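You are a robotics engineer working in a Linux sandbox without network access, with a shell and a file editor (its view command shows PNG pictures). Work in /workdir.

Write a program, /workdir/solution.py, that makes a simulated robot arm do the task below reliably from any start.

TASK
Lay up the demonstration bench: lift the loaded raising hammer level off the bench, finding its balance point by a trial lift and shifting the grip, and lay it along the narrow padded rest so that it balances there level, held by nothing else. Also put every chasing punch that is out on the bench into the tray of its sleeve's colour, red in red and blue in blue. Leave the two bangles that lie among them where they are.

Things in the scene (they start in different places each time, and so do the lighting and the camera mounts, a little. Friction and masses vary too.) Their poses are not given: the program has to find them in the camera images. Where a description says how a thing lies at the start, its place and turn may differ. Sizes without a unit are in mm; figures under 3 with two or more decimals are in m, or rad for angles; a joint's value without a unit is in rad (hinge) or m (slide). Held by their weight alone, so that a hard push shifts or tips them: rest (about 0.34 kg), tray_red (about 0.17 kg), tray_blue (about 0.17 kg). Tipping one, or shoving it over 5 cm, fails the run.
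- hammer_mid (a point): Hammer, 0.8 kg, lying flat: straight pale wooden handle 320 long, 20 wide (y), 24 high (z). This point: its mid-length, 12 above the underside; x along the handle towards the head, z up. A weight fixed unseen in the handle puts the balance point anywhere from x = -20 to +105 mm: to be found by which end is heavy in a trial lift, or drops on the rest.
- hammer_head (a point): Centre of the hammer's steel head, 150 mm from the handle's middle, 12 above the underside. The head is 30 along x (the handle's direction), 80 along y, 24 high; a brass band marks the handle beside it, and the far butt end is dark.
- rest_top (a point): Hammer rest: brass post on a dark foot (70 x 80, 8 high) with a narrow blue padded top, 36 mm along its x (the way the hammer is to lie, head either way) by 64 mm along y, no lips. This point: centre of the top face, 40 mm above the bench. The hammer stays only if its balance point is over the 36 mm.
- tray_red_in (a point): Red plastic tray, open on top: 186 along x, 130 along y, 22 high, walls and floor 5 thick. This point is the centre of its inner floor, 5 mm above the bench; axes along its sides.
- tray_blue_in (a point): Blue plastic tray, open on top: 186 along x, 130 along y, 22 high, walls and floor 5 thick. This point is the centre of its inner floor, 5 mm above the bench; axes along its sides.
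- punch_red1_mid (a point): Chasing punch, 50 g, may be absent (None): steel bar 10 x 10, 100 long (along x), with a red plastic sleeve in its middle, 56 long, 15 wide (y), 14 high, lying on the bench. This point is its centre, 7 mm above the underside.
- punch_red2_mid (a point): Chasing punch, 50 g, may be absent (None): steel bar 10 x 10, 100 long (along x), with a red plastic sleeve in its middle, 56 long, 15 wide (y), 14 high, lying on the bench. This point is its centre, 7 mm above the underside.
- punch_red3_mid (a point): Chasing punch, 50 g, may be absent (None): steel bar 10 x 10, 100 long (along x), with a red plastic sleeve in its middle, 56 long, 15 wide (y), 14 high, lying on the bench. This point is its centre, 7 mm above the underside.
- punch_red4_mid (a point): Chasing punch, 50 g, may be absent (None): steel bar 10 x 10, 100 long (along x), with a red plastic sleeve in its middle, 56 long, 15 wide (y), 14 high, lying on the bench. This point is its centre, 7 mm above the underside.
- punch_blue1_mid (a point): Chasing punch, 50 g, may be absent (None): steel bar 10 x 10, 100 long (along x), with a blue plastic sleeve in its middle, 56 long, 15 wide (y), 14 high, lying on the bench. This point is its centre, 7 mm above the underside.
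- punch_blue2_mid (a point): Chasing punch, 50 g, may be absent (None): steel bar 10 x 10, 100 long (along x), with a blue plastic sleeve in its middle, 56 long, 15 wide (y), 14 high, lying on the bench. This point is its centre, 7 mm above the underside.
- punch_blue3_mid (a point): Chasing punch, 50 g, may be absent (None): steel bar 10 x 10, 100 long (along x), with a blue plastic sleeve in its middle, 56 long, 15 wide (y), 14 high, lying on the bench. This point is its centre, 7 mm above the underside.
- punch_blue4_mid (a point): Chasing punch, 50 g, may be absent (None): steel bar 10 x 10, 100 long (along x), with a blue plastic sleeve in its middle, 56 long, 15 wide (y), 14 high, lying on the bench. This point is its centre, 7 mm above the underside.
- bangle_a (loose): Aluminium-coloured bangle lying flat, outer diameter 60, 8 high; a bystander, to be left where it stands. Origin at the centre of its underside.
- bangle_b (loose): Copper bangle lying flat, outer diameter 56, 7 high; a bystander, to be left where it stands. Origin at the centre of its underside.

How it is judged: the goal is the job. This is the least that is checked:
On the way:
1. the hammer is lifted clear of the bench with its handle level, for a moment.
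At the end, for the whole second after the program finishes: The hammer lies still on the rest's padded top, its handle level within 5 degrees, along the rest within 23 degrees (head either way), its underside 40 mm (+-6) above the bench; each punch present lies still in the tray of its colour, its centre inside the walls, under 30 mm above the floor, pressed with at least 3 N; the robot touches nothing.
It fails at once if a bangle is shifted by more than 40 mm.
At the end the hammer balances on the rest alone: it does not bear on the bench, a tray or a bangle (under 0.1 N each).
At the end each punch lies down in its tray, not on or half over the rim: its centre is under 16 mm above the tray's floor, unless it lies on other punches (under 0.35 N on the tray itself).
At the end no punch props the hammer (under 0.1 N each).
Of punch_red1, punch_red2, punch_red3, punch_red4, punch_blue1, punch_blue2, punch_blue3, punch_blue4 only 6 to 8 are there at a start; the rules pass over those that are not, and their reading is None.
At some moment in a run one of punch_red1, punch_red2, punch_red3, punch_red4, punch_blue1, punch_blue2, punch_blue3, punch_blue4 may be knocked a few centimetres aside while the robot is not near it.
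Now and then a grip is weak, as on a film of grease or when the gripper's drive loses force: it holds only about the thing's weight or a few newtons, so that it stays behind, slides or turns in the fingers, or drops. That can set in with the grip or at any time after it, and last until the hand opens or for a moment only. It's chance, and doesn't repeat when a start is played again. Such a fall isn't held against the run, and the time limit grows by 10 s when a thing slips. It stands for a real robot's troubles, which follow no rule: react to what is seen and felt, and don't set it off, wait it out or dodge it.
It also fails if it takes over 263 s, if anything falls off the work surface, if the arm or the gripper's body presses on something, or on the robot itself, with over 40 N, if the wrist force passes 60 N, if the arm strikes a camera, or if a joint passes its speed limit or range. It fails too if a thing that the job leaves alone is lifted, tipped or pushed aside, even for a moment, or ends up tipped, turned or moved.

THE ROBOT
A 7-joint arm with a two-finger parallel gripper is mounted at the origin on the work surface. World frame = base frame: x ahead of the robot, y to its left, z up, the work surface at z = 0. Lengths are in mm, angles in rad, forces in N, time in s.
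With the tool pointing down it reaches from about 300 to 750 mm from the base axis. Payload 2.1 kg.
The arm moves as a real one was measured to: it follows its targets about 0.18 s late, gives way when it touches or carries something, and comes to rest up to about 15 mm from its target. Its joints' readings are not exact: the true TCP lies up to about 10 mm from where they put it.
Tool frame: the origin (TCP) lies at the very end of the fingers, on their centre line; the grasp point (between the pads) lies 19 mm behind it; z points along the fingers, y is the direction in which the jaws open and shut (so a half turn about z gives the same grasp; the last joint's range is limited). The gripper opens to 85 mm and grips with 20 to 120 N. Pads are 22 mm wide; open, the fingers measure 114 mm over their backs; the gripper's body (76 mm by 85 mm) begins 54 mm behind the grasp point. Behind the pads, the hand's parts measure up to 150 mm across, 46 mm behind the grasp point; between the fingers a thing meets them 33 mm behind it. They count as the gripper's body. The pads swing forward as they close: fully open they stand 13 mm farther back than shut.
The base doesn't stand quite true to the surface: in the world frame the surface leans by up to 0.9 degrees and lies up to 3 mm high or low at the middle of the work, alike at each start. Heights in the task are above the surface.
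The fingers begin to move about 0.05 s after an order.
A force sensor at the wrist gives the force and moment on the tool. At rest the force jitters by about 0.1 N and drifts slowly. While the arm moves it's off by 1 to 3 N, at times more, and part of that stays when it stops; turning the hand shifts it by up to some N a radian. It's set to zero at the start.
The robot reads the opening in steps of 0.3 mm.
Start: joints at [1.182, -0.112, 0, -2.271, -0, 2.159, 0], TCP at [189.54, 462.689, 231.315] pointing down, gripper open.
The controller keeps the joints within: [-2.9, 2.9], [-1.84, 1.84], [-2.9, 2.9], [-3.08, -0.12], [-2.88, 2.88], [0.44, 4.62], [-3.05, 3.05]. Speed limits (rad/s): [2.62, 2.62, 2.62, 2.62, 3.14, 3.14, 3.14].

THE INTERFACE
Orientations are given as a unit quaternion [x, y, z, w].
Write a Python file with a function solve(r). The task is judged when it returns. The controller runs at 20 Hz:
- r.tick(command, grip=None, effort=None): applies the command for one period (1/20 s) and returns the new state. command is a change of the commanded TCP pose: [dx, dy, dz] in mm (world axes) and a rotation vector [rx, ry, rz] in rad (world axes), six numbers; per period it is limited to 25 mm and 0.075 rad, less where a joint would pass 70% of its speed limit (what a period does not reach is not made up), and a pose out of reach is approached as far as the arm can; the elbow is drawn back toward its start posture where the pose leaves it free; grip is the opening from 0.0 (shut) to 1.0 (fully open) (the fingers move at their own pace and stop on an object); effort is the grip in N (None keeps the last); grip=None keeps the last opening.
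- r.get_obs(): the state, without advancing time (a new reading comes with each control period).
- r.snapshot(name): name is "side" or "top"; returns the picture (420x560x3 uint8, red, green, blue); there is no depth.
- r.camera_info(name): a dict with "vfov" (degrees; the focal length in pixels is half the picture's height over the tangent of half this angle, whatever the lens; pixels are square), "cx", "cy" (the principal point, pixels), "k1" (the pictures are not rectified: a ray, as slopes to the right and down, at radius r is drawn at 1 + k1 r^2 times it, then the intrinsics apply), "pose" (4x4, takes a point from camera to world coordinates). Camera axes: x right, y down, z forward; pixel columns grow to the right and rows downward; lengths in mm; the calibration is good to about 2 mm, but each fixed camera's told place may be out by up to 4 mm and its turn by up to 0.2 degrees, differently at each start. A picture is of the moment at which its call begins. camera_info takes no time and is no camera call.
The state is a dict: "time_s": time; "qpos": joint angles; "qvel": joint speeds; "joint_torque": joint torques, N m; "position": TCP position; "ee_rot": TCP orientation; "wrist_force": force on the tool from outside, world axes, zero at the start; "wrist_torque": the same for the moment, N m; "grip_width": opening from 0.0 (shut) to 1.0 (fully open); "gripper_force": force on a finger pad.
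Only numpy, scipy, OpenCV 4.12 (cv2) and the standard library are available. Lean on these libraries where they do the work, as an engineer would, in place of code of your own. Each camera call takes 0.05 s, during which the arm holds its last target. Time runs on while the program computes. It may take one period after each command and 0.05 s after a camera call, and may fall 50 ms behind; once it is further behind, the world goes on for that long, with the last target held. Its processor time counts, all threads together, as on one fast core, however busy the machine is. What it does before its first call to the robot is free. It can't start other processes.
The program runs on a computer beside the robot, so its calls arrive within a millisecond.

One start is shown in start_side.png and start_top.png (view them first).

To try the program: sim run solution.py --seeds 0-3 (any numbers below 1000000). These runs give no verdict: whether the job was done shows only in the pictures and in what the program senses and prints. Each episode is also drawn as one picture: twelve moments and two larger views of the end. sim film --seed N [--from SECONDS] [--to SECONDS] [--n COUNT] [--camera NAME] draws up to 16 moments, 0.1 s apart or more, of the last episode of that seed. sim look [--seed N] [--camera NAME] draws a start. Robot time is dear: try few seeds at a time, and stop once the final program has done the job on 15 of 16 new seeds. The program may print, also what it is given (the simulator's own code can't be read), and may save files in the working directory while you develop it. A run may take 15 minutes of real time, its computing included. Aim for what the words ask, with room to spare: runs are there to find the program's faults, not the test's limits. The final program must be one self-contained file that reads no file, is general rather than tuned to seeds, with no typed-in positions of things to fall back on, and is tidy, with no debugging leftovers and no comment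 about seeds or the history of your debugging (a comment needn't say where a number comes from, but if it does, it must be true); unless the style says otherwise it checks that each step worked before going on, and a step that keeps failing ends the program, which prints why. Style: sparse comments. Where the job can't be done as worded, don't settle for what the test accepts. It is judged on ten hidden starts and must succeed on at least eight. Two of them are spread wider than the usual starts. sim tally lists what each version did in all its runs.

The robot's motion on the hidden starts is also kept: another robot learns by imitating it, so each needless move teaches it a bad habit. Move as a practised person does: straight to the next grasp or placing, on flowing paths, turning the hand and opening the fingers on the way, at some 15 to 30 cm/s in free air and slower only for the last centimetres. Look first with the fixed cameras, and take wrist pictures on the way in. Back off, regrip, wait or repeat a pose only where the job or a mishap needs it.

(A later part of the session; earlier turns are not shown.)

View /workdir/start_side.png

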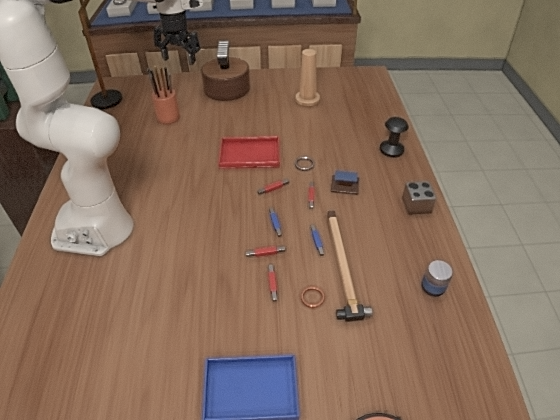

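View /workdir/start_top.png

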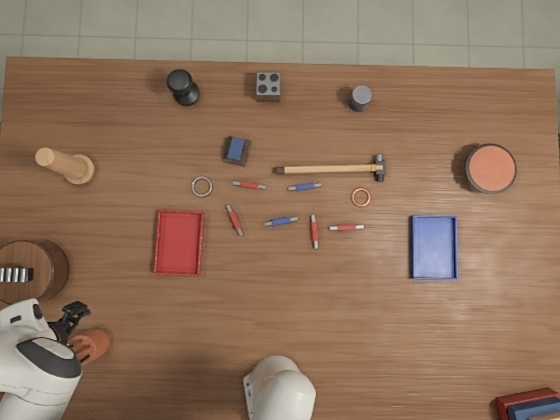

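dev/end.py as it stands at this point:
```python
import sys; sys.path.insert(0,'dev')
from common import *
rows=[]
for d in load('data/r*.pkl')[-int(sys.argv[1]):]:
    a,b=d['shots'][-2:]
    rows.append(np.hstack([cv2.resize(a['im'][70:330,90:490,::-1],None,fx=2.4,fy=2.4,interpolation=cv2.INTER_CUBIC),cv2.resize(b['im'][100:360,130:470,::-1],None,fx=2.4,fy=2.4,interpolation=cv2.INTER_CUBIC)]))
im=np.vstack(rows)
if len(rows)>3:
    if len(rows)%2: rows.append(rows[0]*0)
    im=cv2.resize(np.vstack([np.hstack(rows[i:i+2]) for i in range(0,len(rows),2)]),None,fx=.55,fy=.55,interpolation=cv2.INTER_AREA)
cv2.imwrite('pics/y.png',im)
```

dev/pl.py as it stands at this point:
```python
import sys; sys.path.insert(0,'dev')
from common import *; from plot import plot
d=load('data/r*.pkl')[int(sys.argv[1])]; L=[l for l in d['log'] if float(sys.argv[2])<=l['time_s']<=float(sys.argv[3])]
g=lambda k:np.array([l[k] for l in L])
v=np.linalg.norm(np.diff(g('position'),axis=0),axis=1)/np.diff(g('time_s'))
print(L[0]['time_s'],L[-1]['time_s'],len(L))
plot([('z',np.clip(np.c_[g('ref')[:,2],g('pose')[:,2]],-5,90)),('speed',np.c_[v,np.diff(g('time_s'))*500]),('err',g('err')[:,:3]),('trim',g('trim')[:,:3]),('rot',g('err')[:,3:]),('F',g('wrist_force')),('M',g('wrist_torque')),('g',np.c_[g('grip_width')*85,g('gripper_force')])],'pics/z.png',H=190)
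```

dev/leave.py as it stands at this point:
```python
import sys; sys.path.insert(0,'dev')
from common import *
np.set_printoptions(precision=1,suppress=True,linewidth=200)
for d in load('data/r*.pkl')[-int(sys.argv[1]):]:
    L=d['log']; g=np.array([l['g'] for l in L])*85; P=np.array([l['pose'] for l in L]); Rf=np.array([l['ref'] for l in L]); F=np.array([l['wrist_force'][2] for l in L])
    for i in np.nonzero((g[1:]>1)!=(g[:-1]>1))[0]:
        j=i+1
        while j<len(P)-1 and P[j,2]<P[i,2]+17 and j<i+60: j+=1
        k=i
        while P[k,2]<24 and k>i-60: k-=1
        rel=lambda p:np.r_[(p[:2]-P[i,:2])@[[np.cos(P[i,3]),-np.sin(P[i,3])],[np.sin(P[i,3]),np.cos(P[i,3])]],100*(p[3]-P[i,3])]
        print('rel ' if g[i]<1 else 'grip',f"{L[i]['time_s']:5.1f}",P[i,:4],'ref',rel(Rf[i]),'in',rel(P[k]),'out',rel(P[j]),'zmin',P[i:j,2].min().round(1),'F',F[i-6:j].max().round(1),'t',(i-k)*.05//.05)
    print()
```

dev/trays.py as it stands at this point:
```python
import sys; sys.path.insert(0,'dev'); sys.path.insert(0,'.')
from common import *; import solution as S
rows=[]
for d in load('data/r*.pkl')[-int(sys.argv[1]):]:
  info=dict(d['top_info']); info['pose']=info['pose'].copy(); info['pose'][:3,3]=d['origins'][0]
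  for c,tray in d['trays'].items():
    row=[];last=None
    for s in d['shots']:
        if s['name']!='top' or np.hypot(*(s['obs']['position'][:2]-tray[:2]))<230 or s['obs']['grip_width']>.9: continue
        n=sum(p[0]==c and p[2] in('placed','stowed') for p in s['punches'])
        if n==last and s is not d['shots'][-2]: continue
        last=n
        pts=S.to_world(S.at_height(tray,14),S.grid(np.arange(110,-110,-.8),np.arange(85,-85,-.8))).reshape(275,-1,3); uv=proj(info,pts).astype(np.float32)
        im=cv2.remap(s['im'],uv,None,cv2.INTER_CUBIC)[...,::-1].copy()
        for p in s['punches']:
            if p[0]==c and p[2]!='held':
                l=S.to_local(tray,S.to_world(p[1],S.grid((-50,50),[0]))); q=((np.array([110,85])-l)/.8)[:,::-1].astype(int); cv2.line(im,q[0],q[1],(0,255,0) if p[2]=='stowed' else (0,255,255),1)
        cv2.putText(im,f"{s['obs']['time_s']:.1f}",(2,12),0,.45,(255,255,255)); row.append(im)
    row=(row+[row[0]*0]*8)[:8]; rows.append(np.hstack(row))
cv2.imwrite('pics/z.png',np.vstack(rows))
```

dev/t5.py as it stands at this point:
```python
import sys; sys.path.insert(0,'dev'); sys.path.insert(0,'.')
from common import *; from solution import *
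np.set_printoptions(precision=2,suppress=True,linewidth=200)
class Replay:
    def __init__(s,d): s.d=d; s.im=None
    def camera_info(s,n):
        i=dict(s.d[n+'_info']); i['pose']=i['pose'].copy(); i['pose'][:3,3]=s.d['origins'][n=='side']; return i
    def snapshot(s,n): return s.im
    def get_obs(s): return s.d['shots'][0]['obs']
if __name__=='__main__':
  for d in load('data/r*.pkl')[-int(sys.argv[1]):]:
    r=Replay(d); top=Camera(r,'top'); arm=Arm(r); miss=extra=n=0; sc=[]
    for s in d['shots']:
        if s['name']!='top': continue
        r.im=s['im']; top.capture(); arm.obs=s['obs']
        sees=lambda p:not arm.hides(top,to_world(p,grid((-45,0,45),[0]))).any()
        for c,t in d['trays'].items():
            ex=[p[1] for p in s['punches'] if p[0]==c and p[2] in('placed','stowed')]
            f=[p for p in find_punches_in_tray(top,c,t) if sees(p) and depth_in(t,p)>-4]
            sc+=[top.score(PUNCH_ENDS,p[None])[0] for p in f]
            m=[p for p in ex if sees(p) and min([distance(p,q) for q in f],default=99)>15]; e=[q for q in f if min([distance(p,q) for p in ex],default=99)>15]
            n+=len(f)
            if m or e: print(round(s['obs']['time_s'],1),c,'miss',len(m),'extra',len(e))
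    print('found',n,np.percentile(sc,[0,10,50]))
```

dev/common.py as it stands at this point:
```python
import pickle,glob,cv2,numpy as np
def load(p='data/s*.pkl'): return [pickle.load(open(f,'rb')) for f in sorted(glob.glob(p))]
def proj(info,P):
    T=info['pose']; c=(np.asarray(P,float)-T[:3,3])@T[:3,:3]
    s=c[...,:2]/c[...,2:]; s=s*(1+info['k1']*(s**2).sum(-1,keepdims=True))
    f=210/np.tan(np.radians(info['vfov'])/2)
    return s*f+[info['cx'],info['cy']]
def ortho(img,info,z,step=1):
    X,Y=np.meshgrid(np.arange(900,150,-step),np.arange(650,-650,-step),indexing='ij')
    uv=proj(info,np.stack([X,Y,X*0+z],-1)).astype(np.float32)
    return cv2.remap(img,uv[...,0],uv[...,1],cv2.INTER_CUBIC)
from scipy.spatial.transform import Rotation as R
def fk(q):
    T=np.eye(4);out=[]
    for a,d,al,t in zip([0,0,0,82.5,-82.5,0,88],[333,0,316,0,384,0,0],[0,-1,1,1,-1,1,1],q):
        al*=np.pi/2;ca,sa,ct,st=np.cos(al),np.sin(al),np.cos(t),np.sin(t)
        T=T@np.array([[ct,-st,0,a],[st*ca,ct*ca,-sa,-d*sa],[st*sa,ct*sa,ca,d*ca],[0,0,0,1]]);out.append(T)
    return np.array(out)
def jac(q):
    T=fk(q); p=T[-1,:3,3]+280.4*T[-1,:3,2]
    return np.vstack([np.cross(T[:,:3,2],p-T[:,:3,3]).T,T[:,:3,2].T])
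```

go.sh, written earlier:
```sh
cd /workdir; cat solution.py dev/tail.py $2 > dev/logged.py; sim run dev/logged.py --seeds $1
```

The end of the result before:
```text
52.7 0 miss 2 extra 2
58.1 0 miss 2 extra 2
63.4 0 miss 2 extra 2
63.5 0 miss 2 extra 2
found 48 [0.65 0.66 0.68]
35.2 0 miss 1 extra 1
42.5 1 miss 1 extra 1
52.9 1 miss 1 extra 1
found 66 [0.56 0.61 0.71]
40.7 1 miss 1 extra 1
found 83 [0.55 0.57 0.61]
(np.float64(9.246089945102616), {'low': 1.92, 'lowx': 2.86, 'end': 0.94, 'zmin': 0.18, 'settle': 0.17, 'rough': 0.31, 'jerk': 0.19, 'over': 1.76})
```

```bash
cd /workdir; sh dev/go.sh 3-6 | grep -v drawn;  python3 dev/end.py 4; python3 dev/pl.py -1 35 75; python3 dev/leave.py 1
```

View /workdir/pics/y.png

View /workdir/pics/z.png

```text
seed 3: ran (73.41 s, 0.41 s of it while the program computed)
  peaks (forces smoothed over 0.04 s; joint_speed as a share of its limit): {'wrist_N': 8.7, 'joint_speed': 0.5}
  printed:
    [63.2] trial lift at 42 mm: 7.8 N, tilt 0.00 (0.98), balance point -33 mm away
    [67.5] trial lift at 9 mm: 7.5 N, tilt 0.00 (0.90), balance point -1 mm away
    [71.9] on the rest: tilt 0.00 (1.12)
    [(0, 'placed', 1), (0, 'stowed', 1), (0, 'stowed', 1), (0, 'stowed', 1), (1, 'stowed', 1), (1, 'stowed', 1), (1, 'stowed', 1), (1, 'stowed', 1)] balance 8.739071562086806
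seed 4: ran (61.73 s, 0.42 s of it while the program computed)
  peaks (forces smoothed over 0.04 s; joint_speed as a share of its limit): {'wrist_N': 9.29, 'joint_speed': 0.43}
  printed:
    [4.4] a blue punch slipped from the fingers
    [48.1] the hammer slipped from the fingers as they rose
    [51.2] trial lift at 42 mm: 8.5 N, tilt 0.00 (0.78), balance point +47 mm away
    [55.5] trial lift at 89 mm: 8.2 N, tilt 0.00 (0.99), balance point -0 mm away
    [60.1] on the rest: tilt 0.00 (1.05)
    [(0, 'stowed', 1), (0, 'stowed', 1), (1, 'stowed', 1), (1, 'stowed', 2), (1, 'stowed', 1), (1, 'stowed', 1)] balance 89.34825720194162
seed 5: ran (84.88 s, 0.53 s of it while the program computed)
  peaks (forces smoothed over 0.04 s; joint_speed as a share of its limit): {'wrist_N': 8.98, 'joint_speed': 0.52}
  printed:
    [52.6] trial lift at 42 mm: 8.4 N, tilt -0.45 (1.33), balance point -28 mm away
    [56.0] the hammer slipped from the fingers as they rose
    [59.1] trial lift at -1 mm: 8.1 N, tilt -0.31 (1.24), balance point +17 mm away
    [63.5] trial lift at 2 mm: 8.2 N, tilt -0.33 (1.25), balance point +18 mm away
    [67.0] trial lift at 5 mm: 8.8 N, tilt -0.33 (1.23), balance point +15 mm away
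    [70.6] trial lift at 5 mm: 8.1 N, tilt -0.33 (1.19), balance point +19 mm away
    [74.3] trial lift at 9 mm: 8.4 N, tilt -0.36 (1.28), balance point +13 mm away
    [78.1] trial lift at 7 mm: 7.9 N, tilt -0.33 (1.21), balance point +18 mm away
    [82.0] trial lift at 11 mm: 8.4 N, tilt -0.36 (1.31), balance point +14 mm away
    [83.4] stopped: the hammer could not be balanced on its rest
    [(0, 'stowed', 1), (0, 'stowed', 1), (0, 'stowed', 1), (0, 'stowed', 1), (1, 'stowed', 1), (1, 'stowed', 1), (1, 'stowed', 1)] balance 9.911869915881374
seed 6: ran (80.34 s, 0.44 s of it while the program computed)
  peaks (forces smoothed over 0.04 s; joint_speed as a share of its limit): {'wrist_N': 8.77, 'joint_speed': 0.5}
  printed:
    [70.7] trial lift at 42 mm: 7.8 N, tilt 0.00 (0.70), balance point -44 mm away
    [74.5] trial lift at -2 mm: 7.5 N, tilt 0.00 (0.83), balance point -2 mm away
    [78.8] on the rest: tilt 0.00 (1.09)
    [(0, 'placed', 1), (0, 'stowed', 1), (0, 'stowed', 1), (0, 'stowed', 1), (1, 'stowed', 4), (1, 'stowed', 1), (1, 'stowed', 1), (1, 'stowed', 1)] balance -3.406180540721711
4 run
35.0333 74.9833 781
grip   3.8 [418.4 104.2   3.1   0.2] ref [1.2 1.4 0.4] in [ 0.9 -0.3  0.2] out [2.2 5.8 2.5] zmin 2.9 F 3.3 t 14.0
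rel    7.1 [404.3 343.9   8.2   1.6] ref [ 0.3 -1.4  0.2] in [-0.   0.1 -0.1] out [ 0.2 -3.7  0.6] zmin 8.0 F 4.2 t 11.0
grip  10.1 [504.3 135.3   3.7   1.7] ref [ 1.1 -1.2 -0.2] in [-0.2 -0.3  0. ] out [ 0.9 -2.5 -0.2] zmin 3.6 F 2.8 t 14.0
rel   14.1 [ 355.6 -381.5    9.9    1.5] ref [-1.2 -1.1 -0.1] in [-0.7  0.6  0.1] out [-0.9 -4.1  1. ] zmin 9.3 F 5.1 t 9.0
grip  17.1 [ 461.2 -190.9    3.4    2. ] ref [-1.8 -0.1  0.3] in [ 0.1  3.  -0.4] out [-2.7 -0.1 -0.1] zmin 3.4 F 1.7 t 16.0
rel   19.8 [ 311.1 -378.1   13.9    1.5] ref [-0.6 -1.8 -0.1] in [-0.  -0.6  0.2] out [-0.  -3.6  0.8] zmin 12.9 F 4.1 t 4.0
grip  23.0 [420.1 -79.6   3.4   2.5] ref [-1.8  0.3 -0.7] in [-0.6  0.6 -0.2] out [-3.   0.7 -1.8] zmin 3.3 F 2.4 t 11.0
rel   26.7 [441.  345.1   8.7   1.6] ref [ 0.8 -0.7  0.1] in [1.3 1.  0.1] out [ 0.7 -3.9 -0.1] zmin 8.4 F 4.1 t 11.0
grip  29.9 [523.2  23.7   3.8   2.5] ref [-1.6 -0.6 -0.1] in [-0.5 -0.6 -0.4] out [-4.   0.7 -0.5] zmin 3.6 F 1.0 t 11.0
rel   33.8 [ 268.4 -376.9    9.     1.5] ref [-0.2 -0.5  0.2] in [0.6 0.4 0.4] out [ 0.8 -4.4  0. ] zmin 8.6 F 4.5 t 12.0
grip  37.5 [ 541.5 -104.3    3.8   -0.4] ref [ 1.5 -0.7  0.3] in [-0.1  0.3  0.1] out [ 2.2  2.1 -0.9] zmin 3.7 F 1.5 t 9.0
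rel   41.3 [512.5 345.5   9.1  -1.6] ref [-0.1  1.2  0.4] in [ 0.3 -1.   0. ] out [-0.9  2.7  0. ] zmin 8.7 F 4.0 t 12.0
grip  44.5 [430.5   0.1   4.   -0.9] ref [ 0.1  1.6 -0.1] in [-0.6  0.  -0.5] out [-1.1  4.1 -0.4] zmin 3.3 F 2.0 t 9.0
rel   47.9 [476.1 344.5   8.6  -1.6] ref [-0.3  1.6  0.1] in [-0.6 -0.3  0.1] out [-0.5  3.8 -0.1] zmin 8.3 F 3.8 t 11.0
grip  51.1 [629.1 161.8   4.8  -1.7] ref [-1.1  0.9  0.3] in [0.3 0.7 0.1] out [-2.2  2.8  0.2] zmin 4.7 F 1.1 t 17.0
rel   53.7 [629.9 162.6   5.9  -1.7] ref [0.1 1.  0. ] in [-1.3  1.2  0.1] out [-45.7   3.8   0.3] zmin 3.6 F 5.0 t 12.0
grip  55.0 [638.3 204.6   4.1  -1.7] ref [-0.2  0.1 -0.2] in [41.4  0.2 -0.1] out [-2.9  2.9  0.1] zmin 4.1 F 5.0 t 39.0
rel   56.0 [641.7 206.9  25.   -1.7] ref [ 2.7 -2.8 -0.3] in [0. 0. 0.] out [ 0.7 -0.6  0.1] zmin 3.1 F 2.6 t 0.0
grip  57.6 [636.5 204.9   3.2  -1.7] ref [-0.4  2.6 -0.1] in [-1.7  2.6 -0. ] out [-2.   4.   0.1] zmin 3.2 F 2.6 t 24.0
rel   60.2 [637.7 205.    4.   -1.7] ref [-0.1 -0.  -0. ] in [-1.2  1.8 -0. ] out [ 0.2  2.8 -0. ] zmin 2.9 F 2.8 t 12.0
grip  61.8 [638.8 203.8   3.   -1.7] ref [ 1.1 -1.3  0.1] in [-2.2  0.5  0.1] out [-0.9  1.5  0.1] zmin 3.0 F 2.8 t 44.0
rel   64.4 [635.6 202.7   4.9  -1.7] ref [-1.4  2.5  0. ] in [-1.2  2.1 -0. ] out [ 0.9  4.4 -0.2] zmin 3.5 F 4.6 t 9.0
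grip  65.6 [638.4 200.5   4.6  -1.7] ref [ 0.1 -0.6  0.3] in [-2.9 -1.1  0.3] out [-0.8  1.2  0.1] zmin 4.2 F 4.0 t 33.0
rel   68.1 [635.9 199.7   4.9  -1.7] ref [-1.   1.6  0. ] in [-0.9  1.3  0. ] out [-1.8  3.2  0. ] zmin 3.7 F 0.9 t 12.0
grip  69.1 [636.9 200.    4.4  -1.7] ref [-0.7  0.6  0. ] in [-0.4  0.4 -0. ] out [-1.3  2.2  0. ] zmin 4.4 F 0.4 t 33.0
rel   71.7 [635.4 199.6   5.1  -1.7] ref [-0.7  1.4 -0. ] in [-0.8  1.2 -0. ] out [ 2.2  4.2 -0.5] zmin 3.8 F 6.2 t 12.0
grip  72.7 [636.9 196.5   4.2  -1.8] ref [ 0.6 -0.7  0.5] in [-3.6 -0.9  0.5] out [-0.6  2.2 -0. ] zmin 3.8 F 6.2 t 33.0
rel   75.4 [634.3 195.1   4.6  -1.8] ref [-1.6  1.8  0.1] in [-1.2  1.9  0. ] out [-3.2  3.1  0.2] zmin 3.4 F 1.1 t 12.0
grip  76.7 [635.6 196.7   4.6  -1.7] ref [-1.5  0.7 -0.1] in [ 0.6  0.8 -0.1] out [-1.4  2.1  0.1] zmin 4.6 F 1.1 t 38.0
rel   79.2 [634.7 196.7   5.3  -1.7] ref [-0.4  0.9 -0. ] in [-0.9  1.5  0. ] out [ 1.   3.4 -0.3] zmin 3.3 F 1.2 t 12.0
grip  80.3 [635.2 194.4   3.6  -1.8] ref [ 0.9 -0.   0.3] in [-3.1  0.6  0.4] out [-1.   2.2  0. ] zmin 3.3 F 1.2 t 34.0
rel   83.1 [632.9 193.5   4.1  -1.8] ref [-0.9  1.7  0. ] in [-1.1  1.9 -0. ] out [-0.2  0.4  0. ] zmin 2.9 F 0.8 t 12.0
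```

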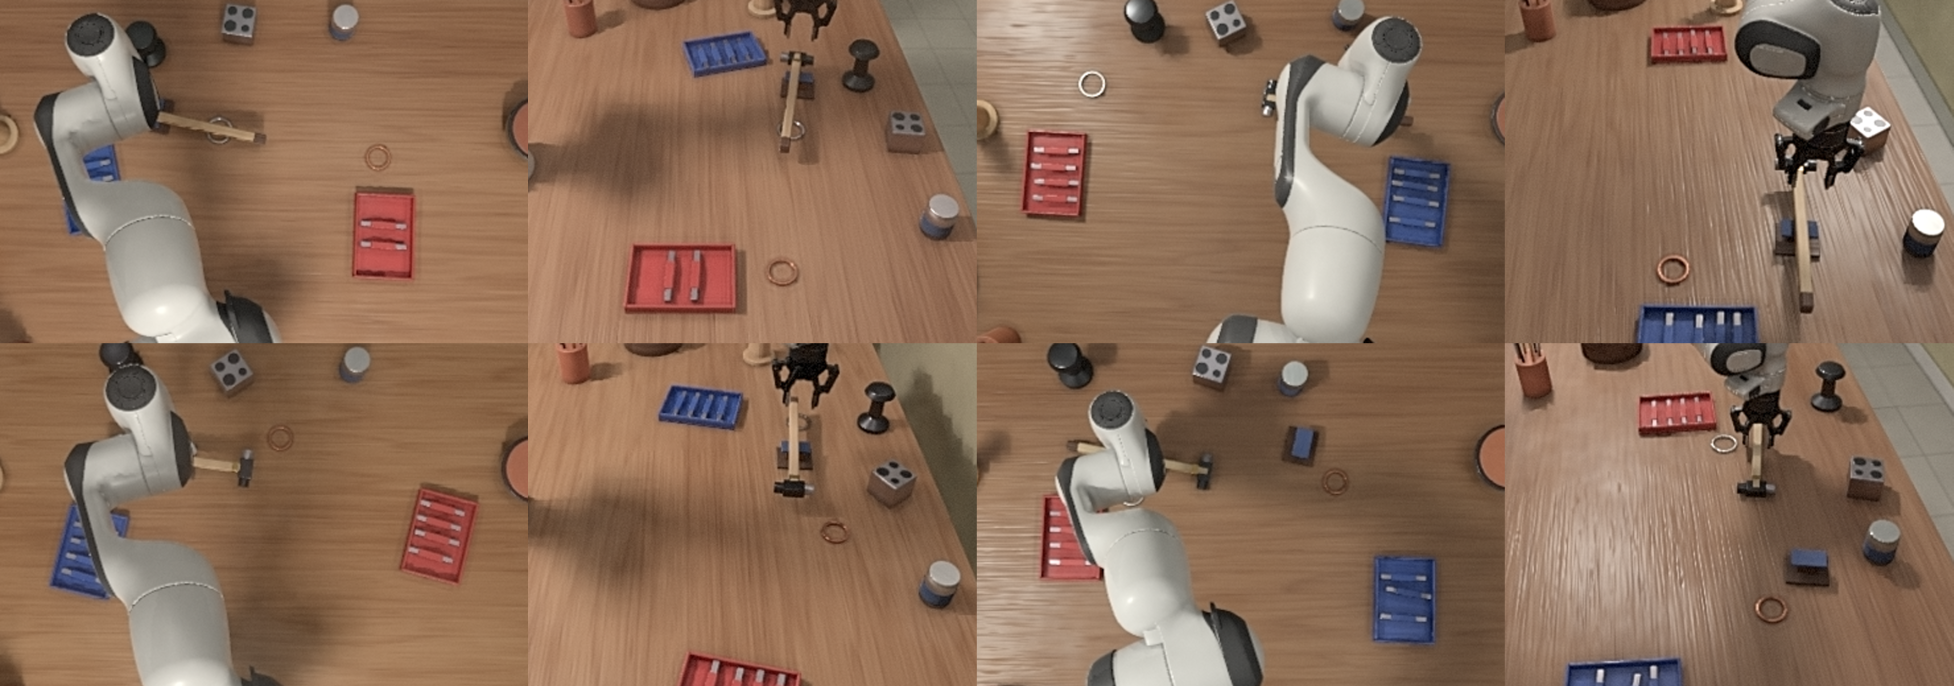

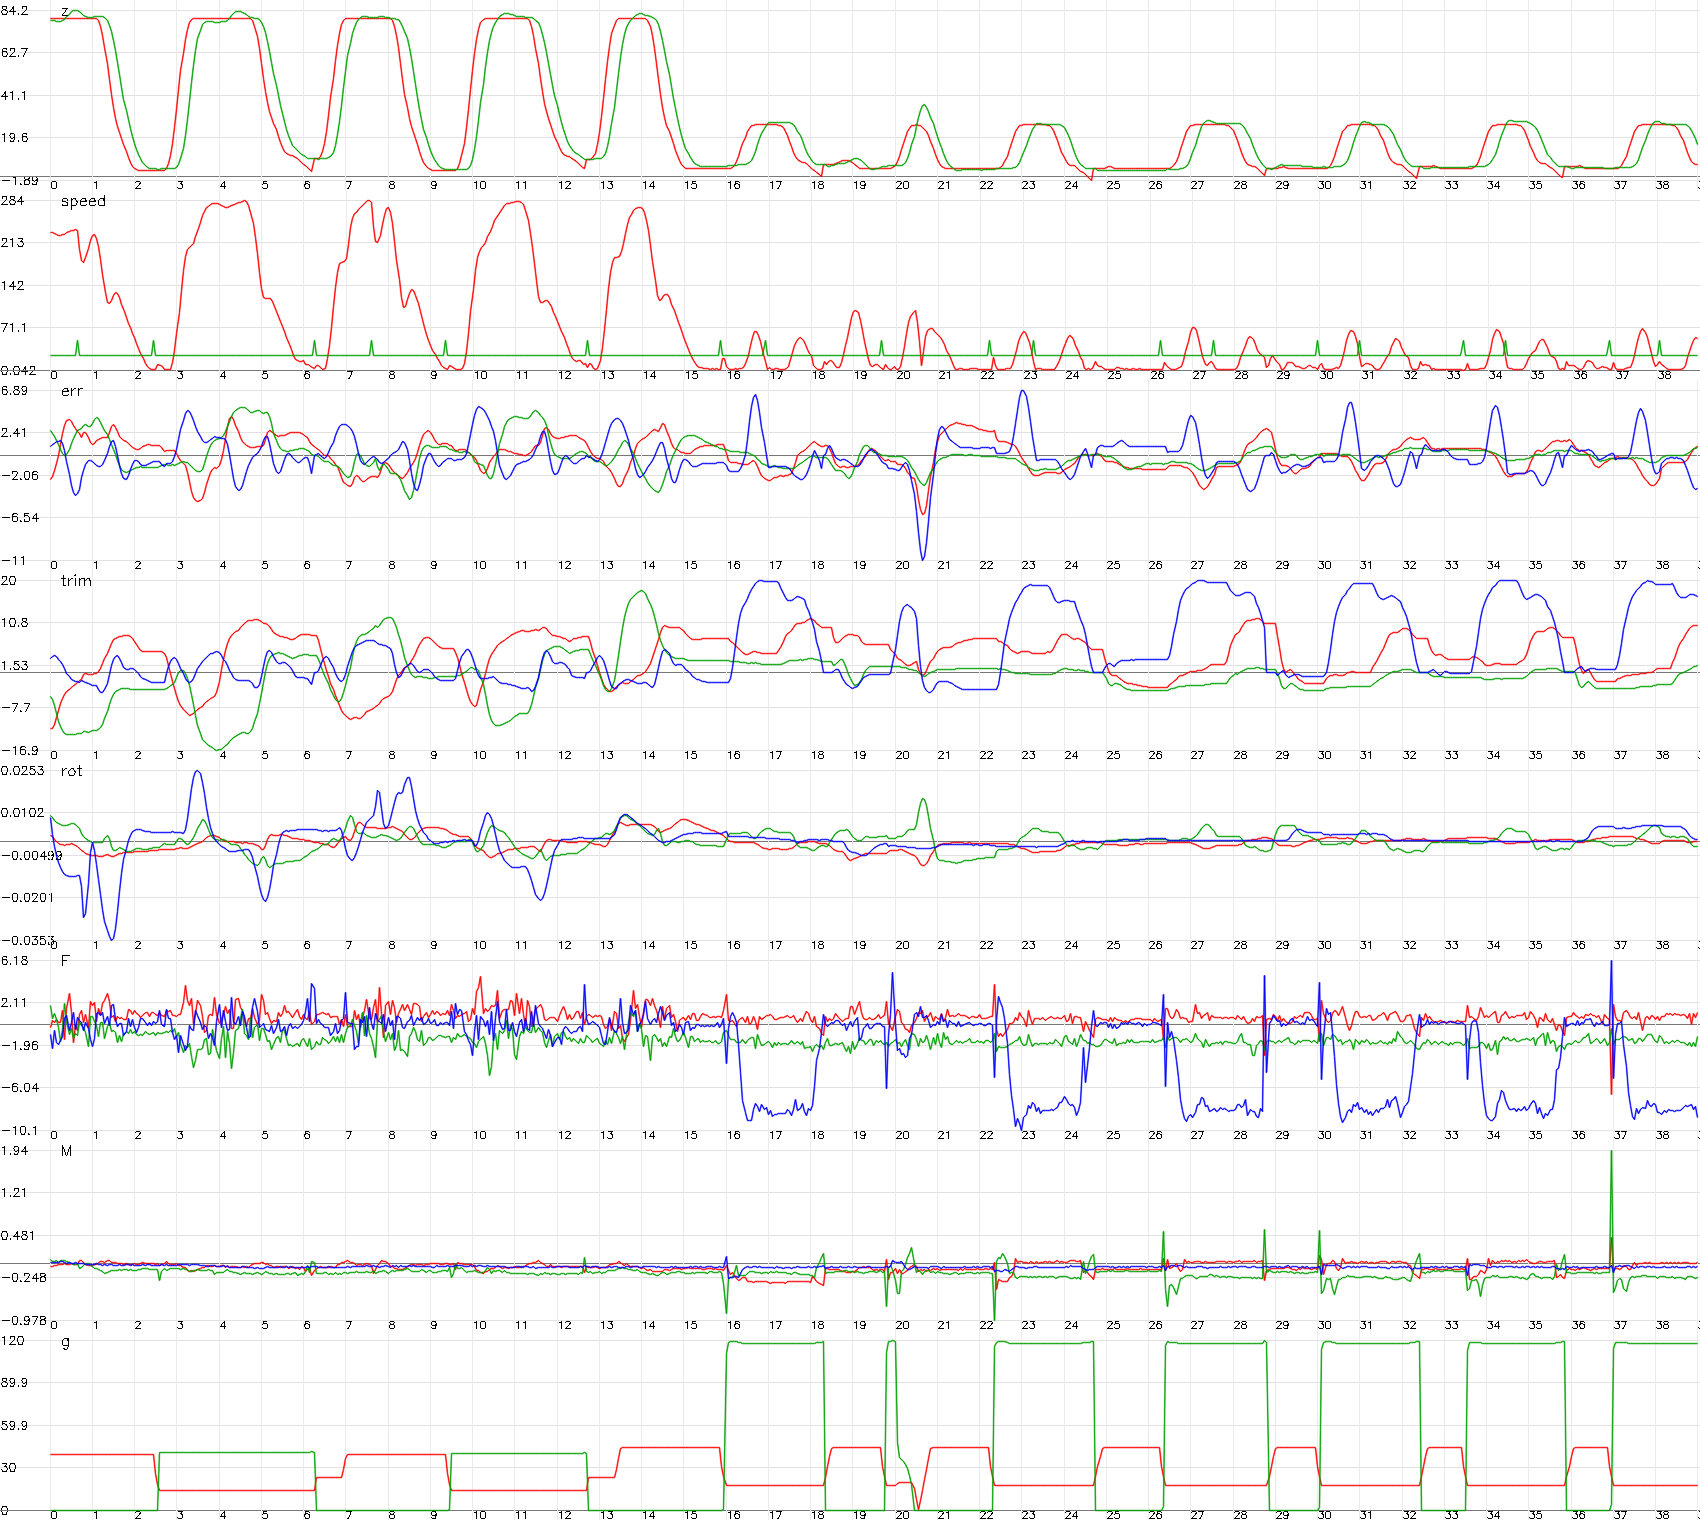

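```bash
cd /workdir; python3 dev/trays.py 4; python3 dev/leave.py 2 | head -28;  OMP_NUM_THREADS=1 python3 dev/t5.py 4; python3 - <<'E'
import sys; sys.path.insert(0,'dev')
from common import *
ims=[]
for d in load('data/r*.pkl')[1:]:
    S=[s for s in d['shots'][:-2] if s['name']=='side' and (s['obs']['gripper_force']>80 or s['obs']['position'][2]>130) and s['obs']['time_s']>30]
    for s in S[:2]+S[-1:]:
        u,v=proj(d['side_info'],s['obs']['position']*[1,1,0]+[0,0,40])
        ims.append(cv2.resize(cv2.getRectSubPix(s['im'][...,::-1].copy(),(100,170),(u,v+10)),None,fx=2.1,fy=2.1,interpolation=cv2.INTER_CUBIC))
cv2.imwrite('pics/y.png',np.vstack([np.hstack(ims[:9]),np.hstack(ims[9:18])]))
E
```

View /workdir/pics/z.png

View /workdir/pics/y.png

```text
grip   3.6 [427.4 158.1   3.3  -0.2] ref [0.4 1.8 0.6] in [0.6 0.1 0.2] out [1.4 3.  2.1] zmin 3.1 F 3.2 t 12.0
rel    7.7 [ 426.4 -402.2   10.     1.3] ref [-0.3 -0.5 -0.1] in [-0.8  1.7  0.2] out [-0.2 -3.   0. ] zmin 9.7 F 4.4 t 11.0
grip  13.0 [ 448.3 -124.     3.5    0.1] ref [ 1.2 -1.6  0.3] in [-0.3 -1.3 -0.3] out [ 2.  -3.   2.1] zmin 3.5 F 1.8 t 19.0
rel   16.2 [ 496.3 -418.3   10.8    1.3] ref [-1.7 -0.7 -0.1] in [-0.5 -0.4  0. ] out [-1.6 -2.9  0.4] zmin 10.0 F 2.9 t 8.0
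grip  19.2 [ 627.3 -218.2    3.5    2.4] ref [-1.1 -1.3  0.1] in [ 0.2 -0.7  0.1] out [-3.7  0.4 -1.1] zmin 3.2 F 1.6 t 12.0
rel   22.2 [ 531.  -427.     9.6    1.3] ref [-0.9 -0.9 -0.2] in [-0.8  0.3  0.3] out [-0.8 -3.1 -1. ] zmin 8.8 F 7.1 t 9.0
grip  27.9 [429.8  21.    3.2  -1.6] ref [0.2 2.  0.3] in [-1.   0.3  0.1] out [ 0.8  3.  -0.9] zmin 3.2 F 1.6 t 19.0
rel   31.2 [486.7 343.5   8.8  -1.8] ref [-0.8  0.9  0.1] in [-1. -1. -0.] out [-1.3  3.7  0.2] zmin 8.1 F 8.9 t 11.0
grip  34.5 [481.1 198.5   4.   -0.3] ref [1.4 0.6 0.1] in [-0.2  0.  -0.3] out [ 2.8  1.1 -0.8] zmin 3.7 F 3.1 t 12.0
rel   37.9 [451.8 351.4   9.9  -1.8] ref [-1.4  0.7 -0.2] in [-0.1 -0.3  0.1] out [-2.4  1.5  0. ] zmin 9.3 F 4.9 t 8.0
grip  41.5 [474.8 107.5   3.9   0. ] ref [ 1.6 -0.5  0.1] in [-0.8  0.2 -0. ] out [2.4 1.  1.6] zmin 3.7 F 1.7 t 11.0
rel   44.8 [380.9 366.    9.1   1.4] ref [ 1.1 -1.1  0. ] in [ 0.3  0.1 -0.3] out [ 1.1 -4.   0.4] zmin 8.5 F 5.8 t 9.0
grip  48.0 [560.9 107.7   3.7   1.1] ref [ 1.7 -0.4 -0. ] in [-0.4 -0.3  0.1] out [ 2.2 -2.  -0.1] zmin 3.6 F 1.7 t 12.0
rel   52.0 [ 466.6 -412.     9.9    1.3] ref [-1.  -1.1  0. ] in [-1.1  0.6  0.1] out [-0.7 -3.7  0. ] zmin 9.8 F 3.3 t 9.0
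grip  61.2 [ 373.3 -202.     3.3   -0.6] ref [1.1 1.8 0. ] in [0.5 0.1 0.2] out [ 1.8  6.5 -0.4] zmin 3.2 F 4.3 t 11.0
rel   65.3 [416.2 359.1   9.   -1.8] ref [-1.5  1.1  0.3] in [-1.1 -1.2  0.1] out [-1.7  3.9 -0.6] zmin 8.1 F 3.4 t 9.0
grip  69.2 [ 556.5 -123.4    4.7   -2. ] ref [-0.2  1.3  0.2] in [0.9 0.4 0.1] out [-1.5  3.2  0.7] zmin 4.6 F 4.7 t 12.0
rel   71.7 [ 557.6 -122.8    5.6   -2. ] ref [ 0.3  0.5 -0.2] in [-0.7  1.7  0.2] out [-44.9   2.4  -0. ] zmin 3.7 F 2.3 t 11.0
grip  73.0 [576.9 -84.1   3.8  -2. ] ref [-0.8  0.3 -0.1] in [42.5  1.5  0.3] out [-1.7  2.1  0.1] zmin 3.8 F 2.3 t 38.0
rel   77.2 [637.1 162.3  44.7  -1.7] ref [0.5 2.1 0. ] in [0. 0. 0.] out [ 1.7  2.1 -0.5] zmin 43.6 F 0.5 t 0.0

grip   3.8 [418.4 104.2   3.1   0.2] ref [1.2 1.4 0.4] in [ 0.9 -0.3  0.2] out [2.2 5.8 2.5] zmin 2.9 F 3.3 t 14.0
rel    7.1 [404.3 343.9   8.2   1.6] ref [ 0.3 -1.4  0.2] in [-0.   0.1 -0.1] out [ 0.2 -3.7  0.6] zmin 8.0 F 4.2 t 11.0
grip  10.1 [504.3 135.3   3.7   1.7] ref [ 1.1 -1.2 -0.2] in [-0.2 -0.3  0. ] out [ 0.9 -2.5 -0.2] zmin 3.6 F 2.8 t 14.0
rel   14.1 [ 355.6 -381.5    9.9    1.5] ref [-1.2 -1.1 -0.1] in [-0.7  0.6  0.1] out [-0.9 -4.1  1. ] zmin 9.3 F 5.1 t 9.0
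grip  17.1 [ 461.2 -190.9    3.4    2. ] ref [-1.8 -0.1  0.3] in [ 0.1  3.  -0.4] out [-2.7 -0.1 -0.1] zmin 3.4 F 1.7 t 16.0
rel   19.8 [ 311.1 -378.1   13.9    1.5] ref [-0.6 -1.8 -0.1] in [-0.  -0.6  0.2] out [-0.  -3.6  0.8] zmin 12.9 F 4.1 t 4.0
grip  23.0 [420.1 -79.6   3.4   2.5] ref [-1.8  0.3 -0.7] in [-0.6  0.6 -0.2] out [-3.   0.7 -1.8] zmin 3.3 F 2.4 t 11.0
12.3 1 miss 0 extra 1
found 48 [0.38 0.57 0.58]
32.7 0 miss 2 extra 1
39.1 0 miss 1 extra 0
43.0 0 miss 1 extra 0
44.2 0 miss 1 extra 0
46.5 0 miss 1 extra 0
50.2 0 miss 1 extra 0
51.7 0 miss 1 extra 0
53.9 0 miss 1 extra 0
61.3 0 miss 1 extra 0
65.9 0 miss 1 extra 0
72.0 0 miss 1 extra 0
72.0 0 miss 1 extra 0
found 68 [0.6  0.61 0.62]
19.3 0 miss 1 extra 0
57.6 0 miss 1 extra 0
59.4 0 miss 1 extra 0
61.2 0 miss 1 extra 0
65.3 0 miss 1 extra 0
69.2 0 miss 1 extra 0
73.1 0 miss 1 extra 0
78.8 0 miss 1 extra 0
78.9 0 miss 1 extra 0
78.9 1 miss 0 extra 1
found 92 [0.4  0.53 0.61]
17.2 1 miss 1 extra 0
19.9 1 miss 0 extra 1
55.1 0 miss 0 extra 2
55.1 1 miss 1 extra 1
80.4 0 miss 1 extra 0
83.4 0 miss 1 extra 0
found 95 [0.37 0.46 0.64]
```

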